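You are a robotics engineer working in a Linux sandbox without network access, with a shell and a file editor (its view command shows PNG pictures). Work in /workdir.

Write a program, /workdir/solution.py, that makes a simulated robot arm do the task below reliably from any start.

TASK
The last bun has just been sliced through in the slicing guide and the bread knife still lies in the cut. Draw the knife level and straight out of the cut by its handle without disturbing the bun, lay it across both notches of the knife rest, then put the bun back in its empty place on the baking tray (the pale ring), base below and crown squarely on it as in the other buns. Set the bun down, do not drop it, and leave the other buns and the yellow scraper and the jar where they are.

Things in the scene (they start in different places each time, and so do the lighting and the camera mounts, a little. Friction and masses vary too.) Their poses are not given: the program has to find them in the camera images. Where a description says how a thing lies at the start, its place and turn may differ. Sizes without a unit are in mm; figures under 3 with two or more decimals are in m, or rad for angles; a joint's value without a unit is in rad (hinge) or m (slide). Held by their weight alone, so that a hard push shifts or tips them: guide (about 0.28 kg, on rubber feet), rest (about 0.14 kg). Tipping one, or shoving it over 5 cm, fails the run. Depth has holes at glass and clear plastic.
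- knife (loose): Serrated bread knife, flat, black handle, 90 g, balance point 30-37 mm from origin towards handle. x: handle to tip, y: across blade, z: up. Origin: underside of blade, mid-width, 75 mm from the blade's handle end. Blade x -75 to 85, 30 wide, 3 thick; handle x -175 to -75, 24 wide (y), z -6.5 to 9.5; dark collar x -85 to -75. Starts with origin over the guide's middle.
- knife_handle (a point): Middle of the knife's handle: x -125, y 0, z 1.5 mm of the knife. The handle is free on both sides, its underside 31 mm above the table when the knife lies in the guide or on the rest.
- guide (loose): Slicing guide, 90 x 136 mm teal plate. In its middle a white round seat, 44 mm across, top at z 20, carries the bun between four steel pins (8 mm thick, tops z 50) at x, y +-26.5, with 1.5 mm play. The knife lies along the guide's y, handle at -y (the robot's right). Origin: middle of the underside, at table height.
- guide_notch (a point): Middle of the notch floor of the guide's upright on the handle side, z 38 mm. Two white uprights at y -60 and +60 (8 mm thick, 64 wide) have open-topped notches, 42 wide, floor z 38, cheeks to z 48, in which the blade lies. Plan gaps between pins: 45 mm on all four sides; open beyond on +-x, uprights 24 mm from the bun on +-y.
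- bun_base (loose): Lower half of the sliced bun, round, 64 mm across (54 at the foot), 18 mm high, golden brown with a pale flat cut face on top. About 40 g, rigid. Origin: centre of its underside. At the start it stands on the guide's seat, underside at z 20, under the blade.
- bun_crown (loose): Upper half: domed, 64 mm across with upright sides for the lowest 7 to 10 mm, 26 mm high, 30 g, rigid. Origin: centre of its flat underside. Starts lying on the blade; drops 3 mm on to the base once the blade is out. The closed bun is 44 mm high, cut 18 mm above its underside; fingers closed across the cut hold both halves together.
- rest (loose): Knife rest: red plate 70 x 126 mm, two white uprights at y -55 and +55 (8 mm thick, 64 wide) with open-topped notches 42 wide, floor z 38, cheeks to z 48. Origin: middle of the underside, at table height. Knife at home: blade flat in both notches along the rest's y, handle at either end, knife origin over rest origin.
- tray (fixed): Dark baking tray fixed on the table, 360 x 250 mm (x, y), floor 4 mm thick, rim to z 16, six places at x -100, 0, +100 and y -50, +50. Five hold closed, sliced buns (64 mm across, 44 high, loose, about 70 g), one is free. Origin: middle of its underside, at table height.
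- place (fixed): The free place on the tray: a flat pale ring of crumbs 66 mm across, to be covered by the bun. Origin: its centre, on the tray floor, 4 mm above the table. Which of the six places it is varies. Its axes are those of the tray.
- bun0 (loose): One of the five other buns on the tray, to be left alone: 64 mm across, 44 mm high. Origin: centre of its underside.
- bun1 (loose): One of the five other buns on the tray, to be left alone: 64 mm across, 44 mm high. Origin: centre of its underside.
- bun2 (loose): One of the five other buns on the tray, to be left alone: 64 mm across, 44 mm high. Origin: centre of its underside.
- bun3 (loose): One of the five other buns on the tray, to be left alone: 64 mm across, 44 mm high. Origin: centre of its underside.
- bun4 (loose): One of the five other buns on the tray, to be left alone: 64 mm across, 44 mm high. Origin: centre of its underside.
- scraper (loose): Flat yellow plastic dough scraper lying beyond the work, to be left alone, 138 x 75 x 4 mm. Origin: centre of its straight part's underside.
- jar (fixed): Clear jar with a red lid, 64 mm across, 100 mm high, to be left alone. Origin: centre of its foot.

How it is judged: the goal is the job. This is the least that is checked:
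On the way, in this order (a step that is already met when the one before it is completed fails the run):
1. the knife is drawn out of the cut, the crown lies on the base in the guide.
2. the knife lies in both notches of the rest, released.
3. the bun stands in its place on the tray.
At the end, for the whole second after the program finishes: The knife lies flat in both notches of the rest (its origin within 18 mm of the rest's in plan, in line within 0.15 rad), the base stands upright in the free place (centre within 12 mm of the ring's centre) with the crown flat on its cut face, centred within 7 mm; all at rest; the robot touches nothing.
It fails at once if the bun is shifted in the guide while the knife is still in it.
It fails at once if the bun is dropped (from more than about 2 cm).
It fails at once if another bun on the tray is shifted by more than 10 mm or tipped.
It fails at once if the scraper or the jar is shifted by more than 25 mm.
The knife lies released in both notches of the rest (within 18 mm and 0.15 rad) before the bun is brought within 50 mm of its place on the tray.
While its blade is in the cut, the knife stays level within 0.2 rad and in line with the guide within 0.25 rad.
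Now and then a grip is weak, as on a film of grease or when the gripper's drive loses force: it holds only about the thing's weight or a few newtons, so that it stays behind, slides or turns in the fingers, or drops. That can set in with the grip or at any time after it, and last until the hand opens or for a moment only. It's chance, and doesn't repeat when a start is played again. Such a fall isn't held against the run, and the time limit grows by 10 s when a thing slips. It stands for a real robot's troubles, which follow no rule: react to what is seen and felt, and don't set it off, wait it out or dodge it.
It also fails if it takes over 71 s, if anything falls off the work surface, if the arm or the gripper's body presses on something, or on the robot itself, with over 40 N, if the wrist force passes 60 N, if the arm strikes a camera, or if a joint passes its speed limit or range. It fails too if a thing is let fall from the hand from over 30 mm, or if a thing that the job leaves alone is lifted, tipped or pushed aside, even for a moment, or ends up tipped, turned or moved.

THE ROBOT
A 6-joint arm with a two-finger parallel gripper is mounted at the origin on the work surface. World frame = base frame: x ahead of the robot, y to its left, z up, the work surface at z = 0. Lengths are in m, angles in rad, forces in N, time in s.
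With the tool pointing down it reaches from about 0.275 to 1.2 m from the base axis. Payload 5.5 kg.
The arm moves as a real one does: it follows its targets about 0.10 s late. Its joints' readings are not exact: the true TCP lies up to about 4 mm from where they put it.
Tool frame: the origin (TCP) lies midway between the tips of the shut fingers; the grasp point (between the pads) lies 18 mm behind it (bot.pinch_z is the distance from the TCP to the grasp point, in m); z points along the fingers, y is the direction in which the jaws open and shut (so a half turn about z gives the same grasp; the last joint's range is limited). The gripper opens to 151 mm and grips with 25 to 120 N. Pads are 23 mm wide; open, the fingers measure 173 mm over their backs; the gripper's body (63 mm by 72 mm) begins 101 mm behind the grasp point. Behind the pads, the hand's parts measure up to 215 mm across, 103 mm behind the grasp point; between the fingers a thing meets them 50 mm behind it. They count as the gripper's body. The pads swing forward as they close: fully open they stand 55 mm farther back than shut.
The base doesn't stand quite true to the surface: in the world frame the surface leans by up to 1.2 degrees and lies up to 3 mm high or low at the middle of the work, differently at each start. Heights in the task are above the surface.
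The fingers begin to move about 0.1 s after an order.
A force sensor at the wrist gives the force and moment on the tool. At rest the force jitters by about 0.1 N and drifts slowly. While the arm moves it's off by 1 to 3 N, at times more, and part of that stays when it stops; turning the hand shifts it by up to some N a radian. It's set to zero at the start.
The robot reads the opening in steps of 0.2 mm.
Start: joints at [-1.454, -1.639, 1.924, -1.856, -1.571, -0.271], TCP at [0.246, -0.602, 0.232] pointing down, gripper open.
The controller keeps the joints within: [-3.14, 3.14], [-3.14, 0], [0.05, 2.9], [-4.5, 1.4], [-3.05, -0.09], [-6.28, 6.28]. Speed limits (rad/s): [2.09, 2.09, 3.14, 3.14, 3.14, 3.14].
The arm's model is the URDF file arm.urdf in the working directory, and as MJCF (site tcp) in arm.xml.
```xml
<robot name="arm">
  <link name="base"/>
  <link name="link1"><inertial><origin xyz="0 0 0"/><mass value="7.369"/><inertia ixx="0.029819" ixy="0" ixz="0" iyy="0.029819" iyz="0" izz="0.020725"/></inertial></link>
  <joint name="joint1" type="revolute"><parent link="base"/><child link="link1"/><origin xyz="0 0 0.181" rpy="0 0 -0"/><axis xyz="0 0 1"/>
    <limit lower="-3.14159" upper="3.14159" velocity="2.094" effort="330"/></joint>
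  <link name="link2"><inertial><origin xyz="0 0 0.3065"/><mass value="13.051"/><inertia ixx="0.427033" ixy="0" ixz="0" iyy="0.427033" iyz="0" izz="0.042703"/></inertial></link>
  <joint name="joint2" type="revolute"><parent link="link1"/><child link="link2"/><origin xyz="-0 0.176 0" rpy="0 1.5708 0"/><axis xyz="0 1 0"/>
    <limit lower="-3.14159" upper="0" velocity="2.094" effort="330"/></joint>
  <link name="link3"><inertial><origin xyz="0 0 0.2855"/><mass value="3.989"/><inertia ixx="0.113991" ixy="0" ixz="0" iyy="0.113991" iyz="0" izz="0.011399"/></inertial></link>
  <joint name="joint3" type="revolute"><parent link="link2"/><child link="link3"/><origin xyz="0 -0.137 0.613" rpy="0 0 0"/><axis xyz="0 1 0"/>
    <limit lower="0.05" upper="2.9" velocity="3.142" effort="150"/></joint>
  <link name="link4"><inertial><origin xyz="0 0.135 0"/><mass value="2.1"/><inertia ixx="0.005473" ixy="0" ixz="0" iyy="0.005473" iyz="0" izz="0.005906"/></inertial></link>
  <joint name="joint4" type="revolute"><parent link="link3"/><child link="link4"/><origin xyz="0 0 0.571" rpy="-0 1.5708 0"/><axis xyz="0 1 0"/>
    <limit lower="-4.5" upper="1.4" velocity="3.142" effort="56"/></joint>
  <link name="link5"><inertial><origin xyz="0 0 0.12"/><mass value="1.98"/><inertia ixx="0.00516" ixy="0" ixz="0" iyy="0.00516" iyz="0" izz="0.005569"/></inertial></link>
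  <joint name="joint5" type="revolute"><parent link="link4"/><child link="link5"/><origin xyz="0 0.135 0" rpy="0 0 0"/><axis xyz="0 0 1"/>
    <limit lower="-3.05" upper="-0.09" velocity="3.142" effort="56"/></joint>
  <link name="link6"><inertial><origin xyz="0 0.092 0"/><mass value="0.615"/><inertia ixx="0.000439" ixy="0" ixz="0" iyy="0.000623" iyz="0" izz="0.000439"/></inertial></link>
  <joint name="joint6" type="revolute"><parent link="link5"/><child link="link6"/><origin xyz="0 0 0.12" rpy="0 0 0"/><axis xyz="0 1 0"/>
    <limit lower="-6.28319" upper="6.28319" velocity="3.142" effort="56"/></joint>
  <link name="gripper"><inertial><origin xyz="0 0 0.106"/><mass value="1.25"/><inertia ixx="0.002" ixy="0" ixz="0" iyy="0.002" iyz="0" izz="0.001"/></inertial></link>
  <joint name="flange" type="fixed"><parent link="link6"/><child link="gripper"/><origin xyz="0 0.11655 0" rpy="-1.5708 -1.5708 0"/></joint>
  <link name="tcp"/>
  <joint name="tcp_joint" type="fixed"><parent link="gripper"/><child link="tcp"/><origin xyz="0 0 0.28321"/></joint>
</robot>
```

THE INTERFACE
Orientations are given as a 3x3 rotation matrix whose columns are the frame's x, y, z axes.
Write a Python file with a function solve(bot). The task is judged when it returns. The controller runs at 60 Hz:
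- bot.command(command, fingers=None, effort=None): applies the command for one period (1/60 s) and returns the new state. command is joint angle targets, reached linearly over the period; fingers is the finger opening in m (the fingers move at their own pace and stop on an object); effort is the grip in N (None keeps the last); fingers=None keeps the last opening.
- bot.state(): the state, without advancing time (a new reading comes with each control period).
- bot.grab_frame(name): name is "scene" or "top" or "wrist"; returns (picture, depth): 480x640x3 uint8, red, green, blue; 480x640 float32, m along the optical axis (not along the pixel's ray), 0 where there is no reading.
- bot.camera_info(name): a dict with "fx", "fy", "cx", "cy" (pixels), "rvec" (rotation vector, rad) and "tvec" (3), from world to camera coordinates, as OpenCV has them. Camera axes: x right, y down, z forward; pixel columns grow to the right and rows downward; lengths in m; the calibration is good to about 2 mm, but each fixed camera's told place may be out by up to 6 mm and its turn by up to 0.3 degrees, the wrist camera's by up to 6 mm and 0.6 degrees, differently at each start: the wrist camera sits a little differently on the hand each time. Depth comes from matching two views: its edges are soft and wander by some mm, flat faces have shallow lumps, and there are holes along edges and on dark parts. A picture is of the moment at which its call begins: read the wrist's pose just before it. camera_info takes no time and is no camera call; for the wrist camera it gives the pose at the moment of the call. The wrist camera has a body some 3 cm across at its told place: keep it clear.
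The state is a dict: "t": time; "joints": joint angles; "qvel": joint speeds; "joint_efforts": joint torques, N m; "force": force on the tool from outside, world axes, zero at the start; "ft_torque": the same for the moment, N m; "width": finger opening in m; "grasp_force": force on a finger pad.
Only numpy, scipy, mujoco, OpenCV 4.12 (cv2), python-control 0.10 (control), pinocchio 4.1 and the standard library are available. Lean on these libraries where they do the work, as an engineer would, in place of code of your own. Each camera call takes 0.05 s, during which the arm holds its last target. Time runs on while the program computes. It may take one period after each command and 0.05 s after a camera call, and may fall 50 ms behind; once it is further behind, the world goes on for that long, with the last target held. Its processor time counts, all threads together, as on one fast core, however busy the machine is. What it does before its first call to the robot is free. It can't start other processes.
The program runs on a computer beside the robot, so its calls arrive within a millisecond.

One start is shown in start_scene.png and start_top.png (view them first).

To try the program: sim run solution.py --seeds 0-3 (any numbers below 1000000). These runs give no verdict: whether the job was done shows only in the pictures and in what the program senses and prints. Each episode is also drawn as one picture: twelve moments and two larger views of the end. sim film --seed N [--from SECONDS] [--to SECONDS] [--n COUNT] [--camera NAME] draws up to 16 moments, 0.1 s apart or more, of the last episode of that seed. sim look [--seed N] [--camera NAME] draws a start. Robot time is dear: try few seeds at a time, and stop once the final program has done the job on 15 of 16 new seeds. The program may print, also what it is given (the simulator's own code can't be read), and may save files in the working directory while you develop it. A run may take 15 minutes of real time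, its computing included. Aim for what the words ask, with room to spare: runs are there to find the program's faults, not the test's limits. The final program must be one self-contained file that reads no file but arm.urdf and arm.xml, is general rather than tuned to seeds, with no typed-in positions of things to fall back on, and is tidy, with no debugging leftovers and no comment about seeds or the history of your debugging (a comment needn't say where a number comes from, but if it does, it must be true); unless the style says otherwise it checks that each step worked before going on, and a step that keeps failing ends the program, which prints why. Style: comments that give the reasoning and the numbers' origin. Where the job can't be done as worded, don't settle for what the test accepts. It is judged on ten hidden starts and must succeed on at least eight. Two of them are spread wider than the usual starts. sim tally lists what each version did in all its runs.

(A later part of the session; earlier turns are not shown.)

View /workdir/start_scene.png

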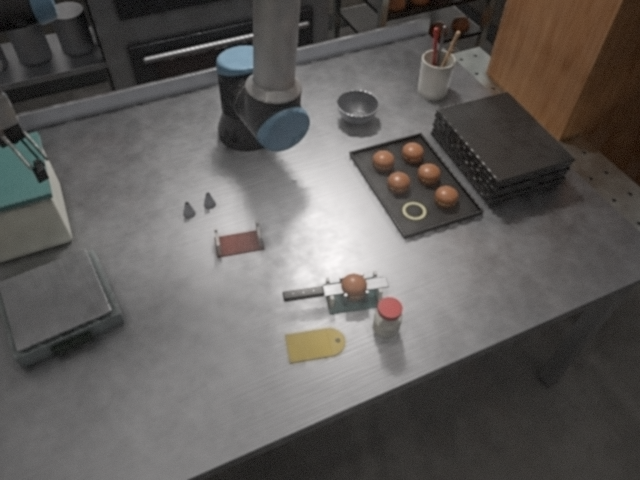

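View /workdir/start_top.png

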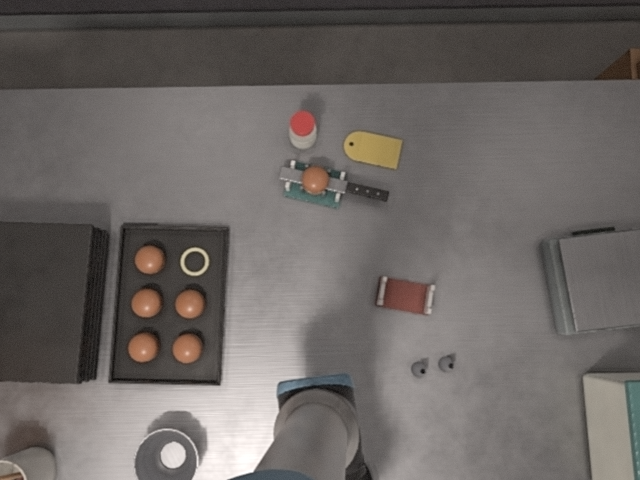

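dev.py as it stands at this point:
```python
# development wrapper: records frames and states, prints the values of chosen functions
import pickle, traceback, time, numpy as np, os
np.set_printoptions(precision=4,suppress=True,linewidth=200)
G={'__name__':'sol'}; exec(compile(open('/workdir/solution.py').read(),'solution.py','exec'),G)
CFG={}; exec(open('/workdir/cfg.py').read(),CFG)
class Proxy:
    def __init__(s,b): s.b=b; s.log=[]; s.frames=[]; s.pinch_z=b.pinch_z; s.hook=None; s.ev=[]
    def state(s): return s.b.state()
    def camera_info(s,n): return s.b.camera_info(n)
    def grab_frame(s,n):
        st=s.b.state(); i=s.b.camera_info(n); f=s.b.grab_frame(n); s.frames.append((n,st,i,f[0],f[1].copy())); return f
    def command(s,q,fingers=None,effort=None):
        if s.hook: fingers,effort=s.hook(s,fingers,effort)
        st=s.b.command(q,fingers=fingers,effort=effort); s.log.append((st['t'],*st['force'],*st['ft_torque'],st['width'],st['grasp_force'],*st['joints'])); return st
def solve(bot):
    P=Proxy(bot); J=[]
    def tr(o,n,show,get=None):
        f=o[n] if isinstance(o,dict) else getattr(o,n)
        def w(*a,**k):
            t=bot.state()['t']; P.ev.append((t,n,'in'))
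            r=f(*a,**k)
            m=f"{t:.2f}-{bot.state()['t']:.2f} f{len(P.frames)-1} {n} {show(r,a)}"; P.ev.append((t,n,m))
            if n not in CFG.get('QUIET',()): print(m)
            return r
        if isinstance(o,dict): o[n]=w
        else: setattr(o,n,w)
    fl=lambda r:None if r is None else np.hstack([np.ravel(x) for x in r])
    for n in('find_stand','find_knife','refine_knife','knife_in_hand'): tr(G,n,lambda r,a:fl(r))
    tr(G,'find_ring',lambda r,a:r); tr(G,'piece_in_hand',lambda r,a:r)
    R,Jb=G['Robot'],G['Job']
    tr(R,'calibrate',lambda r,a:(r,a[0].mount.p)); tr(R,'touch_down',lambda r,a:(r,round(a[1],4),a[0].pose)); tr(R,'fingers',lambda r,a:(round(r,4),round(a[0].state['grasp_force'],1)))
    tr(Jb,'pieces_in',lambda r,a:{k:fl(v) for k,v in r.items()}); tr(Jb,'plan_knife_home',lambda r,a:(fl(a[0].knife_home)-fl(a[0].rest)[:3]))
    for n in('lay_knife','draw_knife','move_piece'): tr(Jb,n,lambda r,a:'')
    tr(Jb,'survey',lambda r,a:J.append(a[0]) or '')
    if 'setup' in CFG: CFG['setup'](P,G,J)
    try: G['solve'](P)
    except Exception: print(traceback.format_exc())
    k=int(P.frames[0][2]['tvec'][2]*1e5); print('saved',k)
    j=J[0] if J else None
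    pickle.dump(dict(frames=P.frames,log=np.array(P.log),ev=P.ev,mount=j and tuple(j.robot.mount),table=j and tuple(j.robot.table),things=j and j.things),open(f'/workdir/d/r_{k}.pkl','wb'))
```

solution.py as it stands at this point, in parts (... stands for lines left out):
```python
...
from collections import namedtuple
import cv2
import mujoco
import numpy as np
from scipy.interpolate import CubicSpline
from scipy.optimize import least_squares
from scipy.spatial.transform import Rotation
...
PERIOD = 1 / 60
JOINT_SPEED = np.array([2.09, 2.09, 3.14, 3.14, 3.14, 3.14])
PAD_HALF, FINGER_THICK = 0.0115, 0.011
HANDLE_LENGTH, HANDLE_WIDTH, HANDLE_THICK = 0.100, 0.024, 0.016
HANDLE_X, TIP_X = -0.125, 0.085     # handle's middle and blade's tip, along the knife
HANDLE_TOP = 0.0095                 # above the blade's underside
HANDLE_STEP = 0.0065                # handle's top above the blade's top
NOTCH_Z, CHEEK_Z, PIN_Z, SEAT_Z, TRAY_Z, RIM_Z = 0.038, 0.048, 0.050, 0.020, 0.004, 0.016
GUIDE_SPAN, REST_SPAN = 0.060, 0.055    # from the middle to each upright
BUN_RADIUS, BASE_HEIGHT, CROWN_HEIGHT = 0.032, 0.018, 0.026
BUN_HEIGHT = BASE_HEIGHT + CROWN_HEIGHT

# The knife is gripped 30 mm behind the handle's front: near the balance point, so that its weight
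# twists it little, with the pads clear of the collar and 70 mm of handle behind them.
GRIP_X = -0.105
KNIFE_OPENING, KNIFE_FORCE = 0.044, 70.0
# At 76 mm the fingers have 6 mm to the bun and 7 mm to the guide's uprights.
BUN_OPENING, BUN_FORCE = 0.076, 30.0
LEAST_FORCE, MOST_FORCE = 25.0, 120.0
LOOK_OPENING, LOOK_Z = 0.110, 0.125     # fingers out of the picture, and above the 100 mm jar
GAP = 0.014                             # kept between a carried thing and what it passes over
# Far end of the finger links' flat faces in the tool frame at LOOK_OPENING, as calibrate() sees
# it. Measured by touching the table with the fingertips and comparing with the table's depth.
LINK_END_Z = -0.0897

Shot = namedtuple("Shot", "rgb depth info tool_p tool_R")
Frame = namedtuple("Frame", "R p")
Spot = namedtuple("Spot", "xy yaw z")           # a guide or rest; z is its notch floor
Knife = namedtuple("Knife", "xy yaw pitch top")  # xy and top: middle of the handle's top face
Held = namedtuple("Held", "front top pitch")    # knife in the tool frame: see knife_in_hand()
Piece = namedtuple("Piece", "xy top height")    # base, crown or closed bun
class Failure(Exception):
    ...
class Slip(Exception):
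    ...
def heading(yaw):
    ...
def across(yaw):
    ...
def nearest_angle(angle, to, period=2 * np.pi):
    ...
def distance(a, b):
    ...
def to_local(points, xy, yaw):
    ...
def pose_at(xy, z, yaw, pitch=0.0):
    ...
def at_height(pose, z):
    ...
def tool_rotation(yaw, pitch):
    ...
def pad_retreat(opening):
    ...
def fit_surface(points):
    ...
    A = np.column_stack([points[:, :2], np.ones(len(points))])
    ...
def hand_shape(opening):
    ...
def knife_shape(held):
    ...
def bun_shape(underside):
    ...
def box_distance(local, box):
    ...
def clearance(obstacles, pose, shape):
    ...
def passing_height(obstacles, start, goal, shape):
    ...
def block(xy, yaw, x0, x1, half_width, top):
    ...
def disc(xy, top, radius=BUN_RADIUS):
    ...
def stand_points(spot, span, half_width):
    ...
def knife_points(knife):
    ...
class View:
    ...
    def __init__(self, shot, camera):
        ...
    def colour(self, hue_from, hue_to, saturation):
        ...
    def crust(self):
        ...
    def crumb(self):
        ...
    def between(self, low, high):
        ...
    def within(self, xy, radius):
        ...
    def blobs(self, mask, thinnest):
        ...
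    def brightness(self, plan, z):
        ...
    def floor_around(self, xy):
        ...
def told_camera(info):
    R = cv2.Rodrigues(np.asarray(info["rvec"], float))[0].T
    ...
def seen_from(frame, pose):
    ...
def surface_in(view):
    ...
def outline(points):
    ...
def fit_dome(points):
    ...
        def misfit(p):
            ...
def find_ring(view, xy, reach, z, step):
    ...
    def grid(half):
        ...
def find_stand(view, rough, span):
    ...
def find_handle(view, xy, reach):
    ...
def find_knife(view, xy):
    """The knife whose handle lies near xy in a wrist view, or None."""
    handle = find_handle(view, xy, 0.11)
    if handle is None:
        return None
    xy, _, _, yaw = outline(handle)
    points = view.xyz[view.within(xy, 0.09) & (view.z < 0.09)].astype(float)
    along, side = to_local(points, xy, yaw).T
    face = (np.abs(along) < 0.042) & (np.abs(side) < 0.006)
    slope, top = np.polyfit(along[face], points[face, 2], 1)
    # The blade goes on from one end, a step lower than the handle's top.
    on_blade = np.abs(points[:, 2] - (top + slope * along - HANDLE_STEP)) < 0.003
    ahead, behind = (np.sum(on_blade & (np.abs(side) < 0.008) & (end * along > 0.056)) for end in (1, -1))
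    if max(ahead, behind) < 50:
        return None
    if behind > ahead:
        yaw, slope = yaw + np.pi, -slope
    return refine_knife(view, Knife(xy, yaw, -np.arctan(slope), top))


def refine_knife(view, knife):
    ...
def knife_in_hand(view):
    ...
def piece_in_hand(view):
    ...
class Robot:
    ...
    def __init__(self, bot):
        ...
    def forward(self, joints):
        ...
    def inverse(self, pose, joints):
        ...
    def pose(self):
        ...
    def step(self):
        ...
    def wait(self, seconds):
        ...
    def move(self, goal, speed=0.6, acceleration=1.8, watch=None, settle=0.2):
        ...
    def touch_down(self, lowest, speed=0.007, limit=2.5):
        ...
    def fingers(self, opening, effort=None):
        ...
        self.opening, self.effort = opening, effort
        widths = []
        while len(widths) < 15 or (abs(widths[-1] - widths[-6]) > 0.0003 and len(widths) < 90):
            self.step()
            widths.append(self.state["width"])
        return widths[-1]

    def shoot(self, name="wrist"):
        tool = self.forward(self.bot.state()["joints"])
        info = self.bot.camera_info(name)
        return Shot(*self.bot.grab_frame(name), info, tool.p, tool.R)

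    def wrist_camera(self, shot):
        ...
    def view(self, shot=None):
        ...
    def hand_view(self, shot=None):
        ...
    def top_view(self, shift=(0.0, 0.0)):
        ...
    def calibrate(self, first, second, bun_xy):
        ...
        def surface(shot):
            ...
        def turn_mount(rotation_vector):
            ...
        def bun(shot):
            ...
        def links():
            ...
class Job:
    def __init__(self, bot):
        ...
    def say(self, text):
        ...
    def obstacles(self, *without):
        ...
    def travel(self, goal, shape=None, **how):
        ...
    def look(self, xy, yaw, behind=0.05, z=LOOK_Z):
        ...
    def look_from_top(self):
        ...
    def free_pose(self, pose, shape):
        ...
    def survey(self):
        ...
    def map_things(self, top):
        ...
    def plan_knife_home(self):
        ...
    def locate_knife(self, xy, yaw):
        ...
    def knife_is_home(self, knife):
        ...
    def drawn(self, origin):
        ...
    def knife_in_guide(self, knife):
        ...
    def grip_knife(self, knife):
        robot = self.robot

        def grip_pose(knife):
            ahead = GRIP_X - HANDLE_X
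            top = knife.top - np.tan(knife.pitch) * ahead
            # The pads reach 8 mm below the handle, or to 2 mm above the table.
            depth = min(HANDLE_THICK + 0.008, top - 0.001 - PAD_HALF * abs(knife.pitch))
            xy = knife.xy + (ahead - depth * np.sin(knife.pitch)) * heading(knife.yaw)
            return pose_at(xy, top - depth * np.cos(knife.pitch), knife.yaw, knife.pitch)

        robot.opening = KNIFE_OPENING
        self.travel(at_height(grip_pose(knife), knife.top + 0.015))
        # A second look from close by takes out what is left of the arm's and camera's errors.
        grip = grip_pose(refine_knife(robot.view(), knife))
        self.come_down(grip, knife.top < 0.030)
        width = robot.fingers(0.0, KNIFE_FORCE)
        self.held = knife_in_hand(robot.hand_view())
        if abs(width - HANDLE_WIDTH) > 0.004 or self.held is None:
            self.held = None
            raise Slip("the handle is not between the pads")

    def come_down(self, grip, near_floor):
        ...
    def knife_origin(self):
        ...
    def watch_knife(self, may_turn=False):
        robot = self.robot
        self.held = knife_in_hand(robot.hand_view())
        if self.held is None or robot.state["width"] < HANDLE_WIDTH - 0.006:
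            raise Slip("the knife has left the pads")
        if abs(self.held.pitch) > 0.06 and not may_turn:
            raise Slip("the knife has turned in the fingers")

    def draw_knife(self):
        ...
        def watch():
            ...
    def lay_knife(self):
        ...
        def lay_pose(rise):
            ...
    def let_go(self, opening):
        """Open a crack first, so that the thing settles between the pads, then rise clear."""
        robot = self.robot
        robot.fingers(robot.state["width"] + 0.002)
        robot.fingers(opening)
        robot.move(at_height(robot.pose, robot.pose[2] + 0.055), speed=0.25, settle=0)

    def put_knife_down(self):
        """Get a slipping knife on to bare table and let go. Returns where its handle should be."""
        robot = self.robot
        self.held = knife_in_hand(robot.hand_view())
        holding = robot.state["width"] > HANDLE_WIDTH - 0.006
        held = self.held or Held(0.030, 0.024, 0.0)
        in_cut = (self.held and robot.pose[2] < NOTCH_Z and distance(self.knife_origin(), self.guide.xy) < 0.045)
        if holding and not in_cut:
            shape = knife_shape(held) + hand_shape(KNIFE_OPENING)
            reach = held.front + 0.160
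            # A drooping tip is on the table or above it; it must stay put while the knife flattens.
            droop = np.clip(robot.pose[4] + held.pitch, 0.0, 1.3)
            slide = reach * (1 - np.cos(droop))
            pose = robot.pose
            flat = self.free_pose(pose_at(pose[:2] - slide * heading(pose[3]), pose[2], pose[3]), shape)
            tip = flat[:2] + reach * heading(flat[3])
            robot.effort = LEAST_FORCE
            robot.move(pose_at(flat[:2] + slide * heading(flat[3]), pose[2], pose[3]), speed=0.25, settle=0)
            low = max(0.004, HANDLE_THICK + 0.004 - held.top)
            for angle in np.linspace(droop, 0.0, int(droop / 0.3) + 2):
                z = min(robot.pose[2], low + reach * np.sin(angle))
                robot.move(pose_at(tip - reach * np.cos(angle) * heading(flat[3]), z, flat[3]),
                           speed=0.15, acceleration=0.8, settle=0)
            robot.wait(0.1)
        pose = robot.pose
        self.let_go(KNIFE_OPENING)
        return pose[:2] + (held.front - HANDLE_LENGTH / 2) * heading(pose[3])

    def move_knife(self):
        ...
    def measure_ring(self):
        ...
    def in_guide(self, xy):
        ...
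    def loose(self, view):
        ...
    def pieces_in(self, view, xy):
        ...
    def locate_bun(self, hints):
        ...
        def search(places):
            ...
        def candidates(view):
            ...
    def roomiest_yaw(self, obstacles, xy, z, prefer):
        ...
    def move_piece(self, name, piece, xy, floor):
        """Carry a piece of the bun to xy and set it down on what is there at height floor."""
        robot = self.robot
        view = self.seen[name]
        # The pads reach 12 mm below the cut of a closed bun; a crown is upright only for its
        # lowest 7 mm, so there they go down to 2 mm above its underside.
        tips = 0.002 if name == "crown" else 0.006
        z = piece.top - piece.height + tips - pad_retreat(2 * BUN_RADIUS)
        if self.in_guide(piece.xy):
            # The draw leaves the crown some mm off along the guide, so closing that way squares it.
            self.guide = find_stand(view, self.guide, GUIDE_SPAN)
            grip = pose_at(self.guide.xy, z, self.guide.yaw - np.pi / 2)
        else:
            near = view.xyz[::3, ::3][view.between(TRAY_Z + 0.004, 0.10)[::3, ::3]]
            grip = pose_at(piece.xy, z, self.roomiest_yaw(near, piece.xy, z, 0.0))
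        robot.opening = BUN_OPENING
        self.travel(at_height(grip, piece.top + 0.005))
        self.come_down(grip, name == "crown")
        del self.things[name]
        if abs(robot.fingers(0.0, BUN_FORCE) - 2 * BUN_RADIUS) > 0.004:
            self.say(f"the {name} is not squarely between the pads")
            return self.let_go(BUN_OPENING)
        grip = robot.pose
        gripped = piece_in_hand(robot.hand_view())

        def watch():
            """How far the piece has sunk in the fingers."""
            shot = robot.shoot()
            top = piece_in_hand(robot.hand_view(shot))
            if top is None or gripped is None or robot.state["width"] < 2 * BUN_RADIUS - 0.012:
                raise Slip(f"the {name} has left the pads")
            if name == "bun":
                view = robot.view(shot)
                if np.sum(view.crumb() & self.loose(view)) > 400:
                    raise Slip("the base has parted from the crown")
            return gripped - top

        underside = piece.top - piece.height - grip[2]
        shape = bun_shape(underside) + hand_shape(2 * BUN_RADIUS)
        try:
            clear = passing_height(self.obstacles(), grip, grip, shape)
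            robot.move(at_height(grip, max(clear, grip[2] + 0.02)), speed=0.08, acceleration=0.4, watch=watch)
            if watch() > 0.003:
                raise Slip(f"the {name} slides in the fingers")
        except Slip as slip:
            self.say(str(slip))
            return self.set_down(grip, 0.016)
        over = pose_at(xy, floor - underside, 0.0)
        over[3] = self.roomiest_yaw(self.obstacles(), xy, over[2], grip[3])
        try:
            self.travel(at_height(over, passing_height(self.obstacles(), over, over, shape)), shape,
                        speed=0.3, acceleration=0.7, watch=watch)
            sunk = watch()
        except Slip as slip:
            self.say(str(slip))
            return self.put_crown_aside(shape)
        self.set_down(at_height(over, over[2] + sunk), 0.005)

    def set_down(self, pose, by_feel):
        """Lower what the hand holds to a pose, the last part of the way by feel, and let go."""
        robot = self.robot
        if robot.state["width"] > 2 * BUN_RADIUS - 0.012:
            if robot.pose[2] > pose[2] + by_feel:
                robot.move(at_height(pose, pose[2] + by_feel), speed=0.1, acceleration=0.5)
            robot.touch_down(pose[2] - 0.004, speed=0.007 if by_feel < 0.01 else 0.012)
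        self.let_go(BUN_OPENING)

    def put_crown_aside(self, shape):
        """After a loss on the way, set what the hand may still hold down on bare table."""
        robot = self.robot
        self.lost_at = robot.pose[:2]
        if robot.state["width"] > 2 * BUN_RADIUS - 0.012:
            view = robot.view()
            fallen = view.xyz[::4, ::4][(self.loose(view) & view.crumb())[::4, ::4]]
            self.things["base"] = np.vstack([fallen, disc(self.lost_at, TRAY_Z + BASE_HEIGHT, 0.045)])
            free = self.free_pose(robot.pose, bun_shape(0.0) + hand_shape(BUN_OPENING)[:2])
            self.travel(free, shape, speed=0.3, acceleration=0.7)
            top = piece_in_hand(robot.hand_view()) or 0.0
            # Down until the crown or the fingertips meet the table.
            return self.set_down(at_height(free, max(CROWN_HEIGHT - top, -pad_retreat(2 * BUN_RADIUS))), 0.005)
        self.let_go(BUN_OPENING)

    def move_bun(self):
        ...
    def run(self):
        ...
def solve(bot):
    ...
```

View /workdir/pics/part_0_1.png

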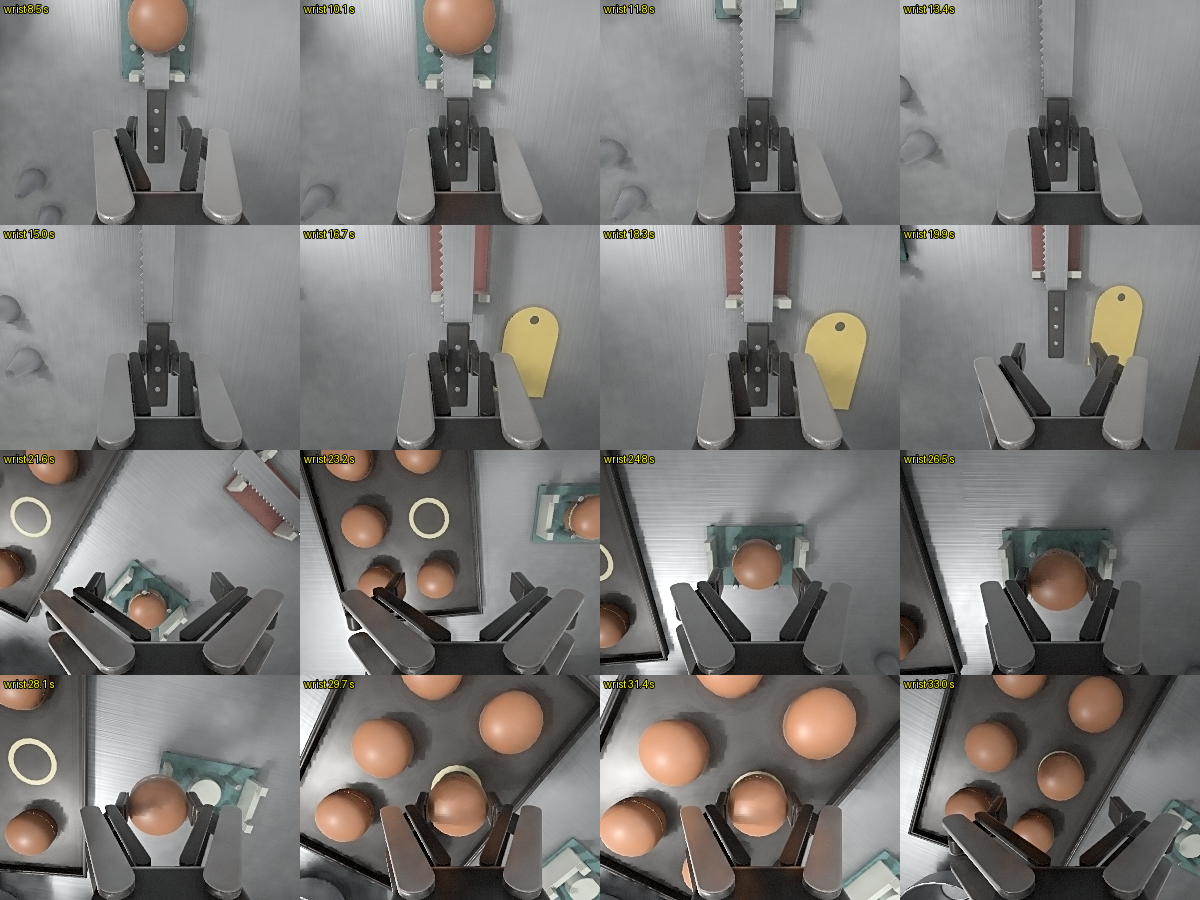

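```bash
cd /workdir; rm d/r_*; python - <<'E'
s=open('solution.py').read()
s=s.replace("""    if behind > ahead:
        yaw, slope = yaw + np.pi, -slope
    return refine_knife(view, Knife(xy, yaw, -np.arctan(slope), top))
""","""    if behind > ahead:
        yaw, slope, along = yaw + np.pi, -slope, -along
    # That step also fixes the place along the knife, as the collar may not look dark enough.
    shift = np.percentile(along[on_blade & (np.abs(side) < 0.008) & (along > 0.030)], 1) - HANDLE_LENGTH / 2
    return refine_knife(view, Knife(xy + shift * heading(yaw), yaw, -np.arctan(slope), top + slope * shift))
""")
s=s.replace("KNIFE_OPENING, KNIFE_FORCE = 0.044, 70.0","KNIFE_OPENING, KNIFE_FORCE = 0.044, 60.0")
s=s.replace("LEAST_FORCE, MOST_FORCE = 25.0, 120.0\n","LEAST_FORCE, MOST_FORCE = 25.0, 120.0\nPAD_GIVE = 0.05e-3                      # the opening reads this much less per N of grip (measured)\n")
s=s.replace("abs(width - HANDLE_WIDTH) > 0.004 or","abs(width + PAD_GIVE * KNIFE_FORCE - HANDLE_WIDTH) > 0.005 or")
s=s.replace("""robot.state["width"] < HANDLE_WIDTH - 0.006""","""not robot.holds(HANDLE_WIDTH)""")
s=s.replace("""robot.state["width"] > HANDLE_WIDTH - 0.006""","""robot.holds(HANDLE_WIDTH)""")
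s=s.replace("""robot.state["width"] < 2 * BUN_RADIUS - 0.012""","""not robot.holds(2 * BUN_RADIUS)""")
s=s.replace("""robot.state["width"] > 2 * BUN_RADIUS - 0.012""","""robot.holds(2 * BUN_RADIUS)""")
s=s.replace("""    def shoot(self""","""    def holds(self, width):
        \"\"\"Whether something about this wide still keeps the fingers apart.\"\"\"
        return self.state["width"] > width - 0.012

    def shoot(self""")
s=s.replace("abs(robot.fingers(0.0, BUN_FORCE) - 2 * BUN_RADIUS) > 0.004","abs(robot.fingers(0.0, BUN_FORCE) + PAD_GIVE * BUN_FORCE - 2 * BUN_RADIUS) > 0.004")
s=s.replace("""robot.fingers(robot.state["width"] + 0.002)""","""robot.fingers(robot.state["width"] + PAD_GIVE * robot.state["grasp_force"] + 0.001)""")
open('solution.py','w').write(s)
s=open('dev.py').read()
s=s.replace("    pickle.dump(dict(frames=P.frames,","    for c in range(0,len(P.frames),25): pickle.dump(P.frames[c:c+25],open(f'/workdir/d/f_{k}_{c:03d}.pkl','wb'))\n    pickle.dump(dict(")
open('dev.py','w').write(s)
E
cat > rec.py <<'E'
import pickle,glob,numpy as np,cv2,solution as S
np.set_printoptions(precision=4,suppress=True,linewidth=200)
class Fake:
    def __init__(s,f): s.f=f
    def state(s): return s.f[1]
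    def camera_info(s,n): return s.f[2]
    def grab_frame(s,n): return s.f[3],s.f[4]
def load(k):
    r=pickle.load(open(f'd/r_{k}.pkl','rb')); r['frames']=sum((pickle.load(open(f,'rb')) for f in sorted(glob.glob(f'd/f_{k}_*'))),[])
    rb=S.Robot(Fake(r['frames'][1]))
    if r['mount']: rb.mount=S.Frame(*r['mount']); rb.table=S.Frame(*r['table'])
    def shot(i): rb.bot=Fake(r['frames'][i]); return rb.shoot()
    return r,rb,shot
def sheet(r,idx,cols=3,out='m.png'):
    I=[cv2.putText(r['frames'][i][3][...,::-1].copy(),f"f{i} {r['frames'][i][1]['t']:.1f}",(5,20),0,.7,(0,255,255),2) for i in idx]
    I+=[I[0]*0]*(-len(I)%cols); cv2.imwrite(out,np.vstack([np.hstack(I[i:i+cols]) for i in range(0,len(I),cols)]))
E
echo "QUIET=('knife_in_hand','piece_in_hand','refine_knife','survey','lay_knife','draw_knife','move_piece','calibrate')" > cfg.py; df -h . | tail -1; time sim run dev.py --seeds 2-7
```

```text
/dev/vda        252G  2.1G   80G   3% /
seed 2: ran (37.73 s, 0.16 s of it while the program computed)
  peaks (forces smoothed over 0.04 s; joint_speed as a share of its limit): {'wrist_N': 7.57, 'joint_speed': 0.69}
  printed:
    0.05-0.05 f0 find_ring [0.3467 0.3769]
    5.03-5.03 f2 find_stand [ 0.4286 -0.1046  1.4043  0.0379]
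    6.03-6.03 f3 find_stand [ 0.6038 -0.0911  1.4055  0.037 ]
    5.03-6.03 f3 plan_knife_home [0. 0. 0.]
    7.15-7.15 f4 find_knife [ 0.4089 -0.2269  1.4016  0.001   0.0478]
    8.65-9.00 f5 fingers (0.0212, 60.7)
     13.4 s  the knife is out of the cut
    17.63-18.27 f31 touch_down (True, np.float64(0.0221), array([ 0.5864, -0.1949,  0.0231,  1.4054, -0.0048]))
    18.27-18.52 f31 fingers (0.0252, 0.0)
    18.52-18.80 f31 fingers (0.034, 0.0)
    19.97-19.97 f32 find_knife [ 0.584  -0.2153  1.4032  0.0037  0.0468]
     19.9 s  the knife lies on the rest
    22.87-22.87 f33 find_ring [0.3465 0.3785]
    25.03-25.03 f34 pieces_in {'bun': array([ 0.4289, -0.1066,  0.0648,  0.044 ])}
    25.03-25.03 f34 find_stand [ 0.4295 -0.1048  1.4018  0.0382]
    26.57-26.85 f34 fingers (0.0627, 31.1)
    33.58-34.50 f55 touch_down (True, np.float64(0.0021), array([0.3465, 0.3785, 0.0066, 0.7037, 0.0001]))
    34.50-34.75 f55 fingers (0.0654, 0.0)
    34.75-35.03 f55 fingers (0.076, 0.0)
    36.37-36.37 f56 pieces_in {'bun': array([0.3462, 0.3774, 0.0509, 0.044 ])}
     36.3 s  the bun stands in its place
    saved 110625
seed 3: ran (35.08 s, 0.26 s of it while the program computed)
  peaks (forces smoothed over 0.04 s; joint_speed as a share of its limit): {'wrist_N': 6.36, 'joint_speed': 0.69}
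  printed:
    0.05-0.05 f0 find_ring [0.5114 0.2695]
    5.40-5.40 f2 find_stand [ 0.5709 -0.0336  1.323   0.0379]
    6.33-6.33 f3 find_stand [ 0.6981 -0.0488  1.5689  0.0369]
    5.40-6.33 f3 plan_knife_home [0. 0. 0.]
    7.35-7.35 f4 find_knife [ 0.5416 -0.1563  1.3245  0.0055  0.0478]
    8.85-9.20 f5 fingers (0.0212, 60.7)
     13.6 s  the knife is out of the cut
    17.57-18.27 f30 touch_down (True, np.float64(0.0226), array([ 0.6978, -0.155 ,  0.023 ,  1.5689,  0.0014]))
    18.27-18.52 f30 fingers (0.0251, 0.0)
    18.52-18.80 f30 fingers (0.034, 0.0)
    19.95-19.95 f31 find_knife [ 0.6991 -0.1742  1.5683  0.0025  0.0468]
     19.9 s  the knife lies on the rest
    22.43-22.43 f32 find_ring [0.5143 0.2736]
    23.70-23.70 f33 pieces_in {'bun': array([ 0.5703, -0.0356,  0.0644,  0.044 ])}
    23.70-23.70 f33 find_stand [ 0.5708 -0.0335  1.3228  0.0384]
    25.23-25.52 f33 fingers (0.0627, 31.1)
    30.93-31.88 f49 touch_down (True, np.float64(0.0003), array([ 0.5142,  0.2736,  0.0045, -0.0735,  0.0001]))
    31.88-32.13 f49 fingers (0.0654, 0.0)
    32.13-32.42 f49 fingers (0.076, 0.0)
    33.62-33.62 f50 pieces_in {'bun': array([0.5145, 0.2737, 0.0492, 0.044 ])}
     33.6 s  the bun stands in its place
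    saved 114657
seed 4: ran (36.28 s, 0.28 s of it while the program computed)
  peaks (forces smoothed over 0.04 s; joint_speed as a share of its limit): {'wrist_N': 5.8, 'joint_speed': 0.69}
  printed:
    0.05-0.05 f0 find_ring [0.4439 0.2835]
    5.12-5.12 f2 find_stand [ 0.4999 -0.1015  1.5636  0.0381]
    6.17-6.17 f3 find_stand [ 0.6886 -0.0351  1.5522  0.037 ]
    5.12-6.17 f3 plan_knife_home [0. 0. 0.]
    7.33-7.33 f4 find_knife [ 0.4992 -0.2267  1.5652  0.0003  0.0478]
    8.83-9.18 f5 fingers (0.0212, 60.7)
     13.6 s  the knife is out of the cut
    18.05-18.68 f32 touch_down (True, np.float64(0.0221), array([ 0.6866, -0.1407,  0.023 ,  1.5521, -0.0064]))
    18.68-18.93 f32 fingers (0.0252, 0.0)
    18.93-19.22 f32 fingers (0.034, 0.0)
    20.38-20.38 f33 find_knife [ 0.6868 -0.161   1.5501 -0.0049  0.0467]
     20.3 s  the knife lies on the rest
    22.95-22.95 f34 find_ring [0.4486 0.283 ]
    24.42-24.42 f35 pieces_in {'bun': array([ 0.4996, -0.1033,  0.0649,  0.044 ])}
    24.42-24.42 f35 find_stand [ 0.4999 -0.101   1.5715  0.0383]
    25.95-26.23 f35 fingers (0.0627, 31.2)
    32.20-33.07 f53 touch_down (True, np.float64(0.0008), array([0.4485, 0.2829, 0.0056, 0.0007, 0.0001]))
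    33.07-33.32 f53 fingers (0.0654, 0.0)
    33.32-33.60 f53 fingers (0.076, 0.0)
    34.80-34.80 f54 pieces_in {'bun': array([0.4485, 0.2832, 0.0499, 0.044 ])}
     34.8 s  the bun stands in its place
    saved 113798
seed 5: stopped at 45.65 s: the force at the wrist passed 60 N (45.65 s, 0.16 s of it while the program computed)
  peaks (forces smoothed over 0.04 s; joint_speed as a share of its limit): {'wrist_N': 60.67, 'joint_speed': 0.69}
  printed:
    0.05-0.05 f0 find_ring [0.3321 0.26  ]
    5.06-5.06 f2 find_stand [ 0.5104 -0.1274  1.5504  0.0378]
    6.01-6.01 f3 find_stand [0.5541 0.0655 1.4453 0.0377]
    5.06-6.01 f3 plan_knife_home [ 0.      0.     -3.2052]
    7.24-7.24 f4 find_knife [ 0.5086 -0.2542  1.5485 -0.004   0.0474]
    8.74-9.09 f5 fingers (0.0211, 61.4)
     13.5 s  the knife is out of the cut
     13.5 s  the knife has turned in the fingers
    14.57-14.82 f22 fingers (0.0246, 0.0)
    14.82-15.16 f22 fingers (0.044, 0.0)
    16.36-16.36 f23 find_knife [ 0.505  -0.4379  1.5531  0.0451  0.0176]
    17.84-18.62 f24 touch_down (False, np.float64(0.0015), array([ 0.5046, -0.4186,  0.0015,  1.5491,  0.0451]))
    18.62-18.98 f24 fingers (0.0201, 61.0)
    26.07-26.79 f46 touch_down (True, np.float64(0.0325), array([ 0.5743,  0.1711,  0.0328, -1.76  , -0.0023]))
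    26.79-27.04 f46 fingers (0.0241, 0.2)
    27.04-27.32 f46 fingers (0.034, 0.0)
    28.46-28.46 f47 find_knife None
    39.77-39.77 f50 find_knife [0.2593 0.2087 1.8598 0.0629 0.0111]
    44.46-44.89 f51 touch_down (True, np.float64(0.0017), array([0.2553, 0.2279, 0.0047, 1.8998, 0.063 ]))
seed 6: ran (36.48 s, 0.22 s of it while the program computed)
  peaks (forces smoothed over 0.04 s; joint_speed as a share of its limit): {'wrist_N': 5.85, 'joint_speed': 0.69}
  printed:
    0.05-0.05 f0 find_ring [0.5293 0.3738]
    5.59-5.59 f2 find_stand [0.6135 0.0132 1.5027 0.0378]
    6.88-6.88 f3 find_stand [ 0.3901 -0.1827  1.7096  0.0384]
    5.59-6.88 f3 plan_knife_home [0. 0. 0.]
    7.97-7.97 f4 find_knife [ 0.6039 -0.1109  1.4916  0.0038  0.0477]
    9.47-9.82 f5 fingers (0.0211, 61.1)
     14.3 s  the knife is out of the cut
    17.69-18.41 f29 touch_down (True, np.float64(0.0241), array([ 0.4046, -0.2868,  0.0245,  1.7096, -0.0045]))
    18.41-18.66 f29 fingers (0.0251, 0.0)
    18.66-18.94 f29 fingers (0.034, 0.0)
    20.09-20.09 f30 find_knife [ 0.4074 -0.3073  1.7093  0.0039  0.0484]
     20.0 s  the knife lies on the rest
    23.30-23.30 f31 find_ring [0.5322 0.3766]
    24.72-24.72 f32 pieces_in {'bun': array([0.6134, 0.0121, 0.0643, 0.044 ])}
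    24.72-24.72 f32 find_stand [0.6134 0.0139 1.4925 0.0381]
    26.25-26.53 f32 fingers (0.0627, 31.4)
    32.42-33.38 f50 touch_down (True, np.float64(0.0004), array([ 0.5321,  0.3766,  0.0045, -0.0783,  0.0001]))
    33.38-33.63 f50 fingers (0.0654, 0.0)
    33.63-33.92 f50 fingers (0.076, 0.0)
    35.12-35.12 f51 pieces_in {'bun': array([0.5321, 0.3777, 0.0489, 0.044 ])}
     35.1 s  the bun stands in its place
    saved 110574
seed 7: ran (38.03 s, 0.17 s of it while the program computed)
  peaks (forces smoothed over 0.04 s; joint_speed as a share of its limit): {'wrist_N': 6.21, 'joint_speed': 0.69}
  printed:
    0.05-0.05 f0 find_ring [0.5292 0.3298]
    4.97-4.97 f2 find_stand [ 0.4914 -0.1514  1.3087  0.0381]
    6.08-6.08 f3 find_stand [ 0.6946 -0.0032  1.4678  0.0372]
    4.97-6.08 f3 plan_knife_home [0. 0. 0.]
    7.42-7.42 f4 find_knife [ 0.458  -0.2739  1.304   0.0032  0.0476]
    8.92-9.27 f5 fingers (0.0212, 60.8)
     13.7 s  the knife is out of the cut
    18.92-19.63 f35 touch_down (True, np.float64(0.0226), array([ 0.6835, -0.1096,  0.023 ,  1.4678, -0.0036]))
    19.63-19.88 f35 fingers (0.0251, 0.0)
    19.88-20.17 f35 fingers (0.034, 0.0)
    21.32-21.32 f36 find_knife [ 0.6822 -0.1285  1.4706 -0.0015  0.0468]
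     21.3 s  the knife lies on the rest
    23.65-23.65 f37 find_ring [0.5338 0.3331]
    25.42-25.42 f38 pieces_in {'bun': array([ 0.4904, -0.1535,  0.0644,  0.044 ])}
    25.42-25.42 f38 find_stand [ 0.4909 -0.1515  1.3034  0.0384]
    26.95-27.23 f38 fingers (0.0627, 31.2)
    33.98-34.92 f59 touch_down (True, np.float64(0.0012), array([ 0.5338,  0.3331,  0.0055, -0.2674,  0.0001]))
    34.92-35.17 f59 fingers (0.0654, 0.0)
    35.17-35.45 f59 fingers (0.076, 0.0)
    36.65-36.65 f60 pieces_in {'bun': array([0.5335, 0.334 , 0.05  , 0.044 ])}
     36.6 s  the bun stands in its place
    saved 110429
seed 2 drawn, picture: /workdir/pics/film_13_2.png
seed 3 drawn, picture: /workdir/pics/film_13_3.png
seed 4 drawn, picture: /workdir/pics/film_13_4.png
seed 5 drawn, picture: /workdir/pics/film_13_5.png
seed 6 drawn, picture: /workdir/pics/film_13_6.png
seed 7 drawn, picture: /workdir/pics/film_13_7.png
6 run

real	1m28.788s
user	0m0.021s
sys	0m0.009s
```

```bash
cd /workdir; ls d; sim film --seed 5 --from 9 --to 45 --n 16 --camera top; sim film --seed 5 --from 22 --to 29.5 --n 16 --camera wrist;  sim film --seed 5 --from 9 --to 19.5 --n 16 --camera wrist
```

```text
f_110429_000.pkl
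f_110429_025.pkl
f_110429_050.pkl
f_110574_000.pkl
f_110574_025.pkl
f_110574_050.pkl
f_110625_000.pkl
f_110625_025.pkl
f_110625_050.pkl
f_113798_000.pkl
f_113798_025.pkl
f_113798_050.pkl
f_114657_000.pkl
f_114657_025.pkl
f_114657_050.pkl
p0.pkl
p1_4267.pkl
p1_5051.pkl
p1_5650.pkl
p2_4843.pkl
p2_5820.pkl
r_110429.pkl
r_110574.pkl
r_110625.pkl
r_113798.pkl
r_114657.pkl
picture: /workdir/pics/part_1_5.png
picture: /workdir/pics/part_2_5.png
picture: /workdir/pics/part_3_5.png
```

View /workdir/pics/part_1_5.png

View /workdir/pics/part_2_5.png

View /workdir/pics/part_3_5.png

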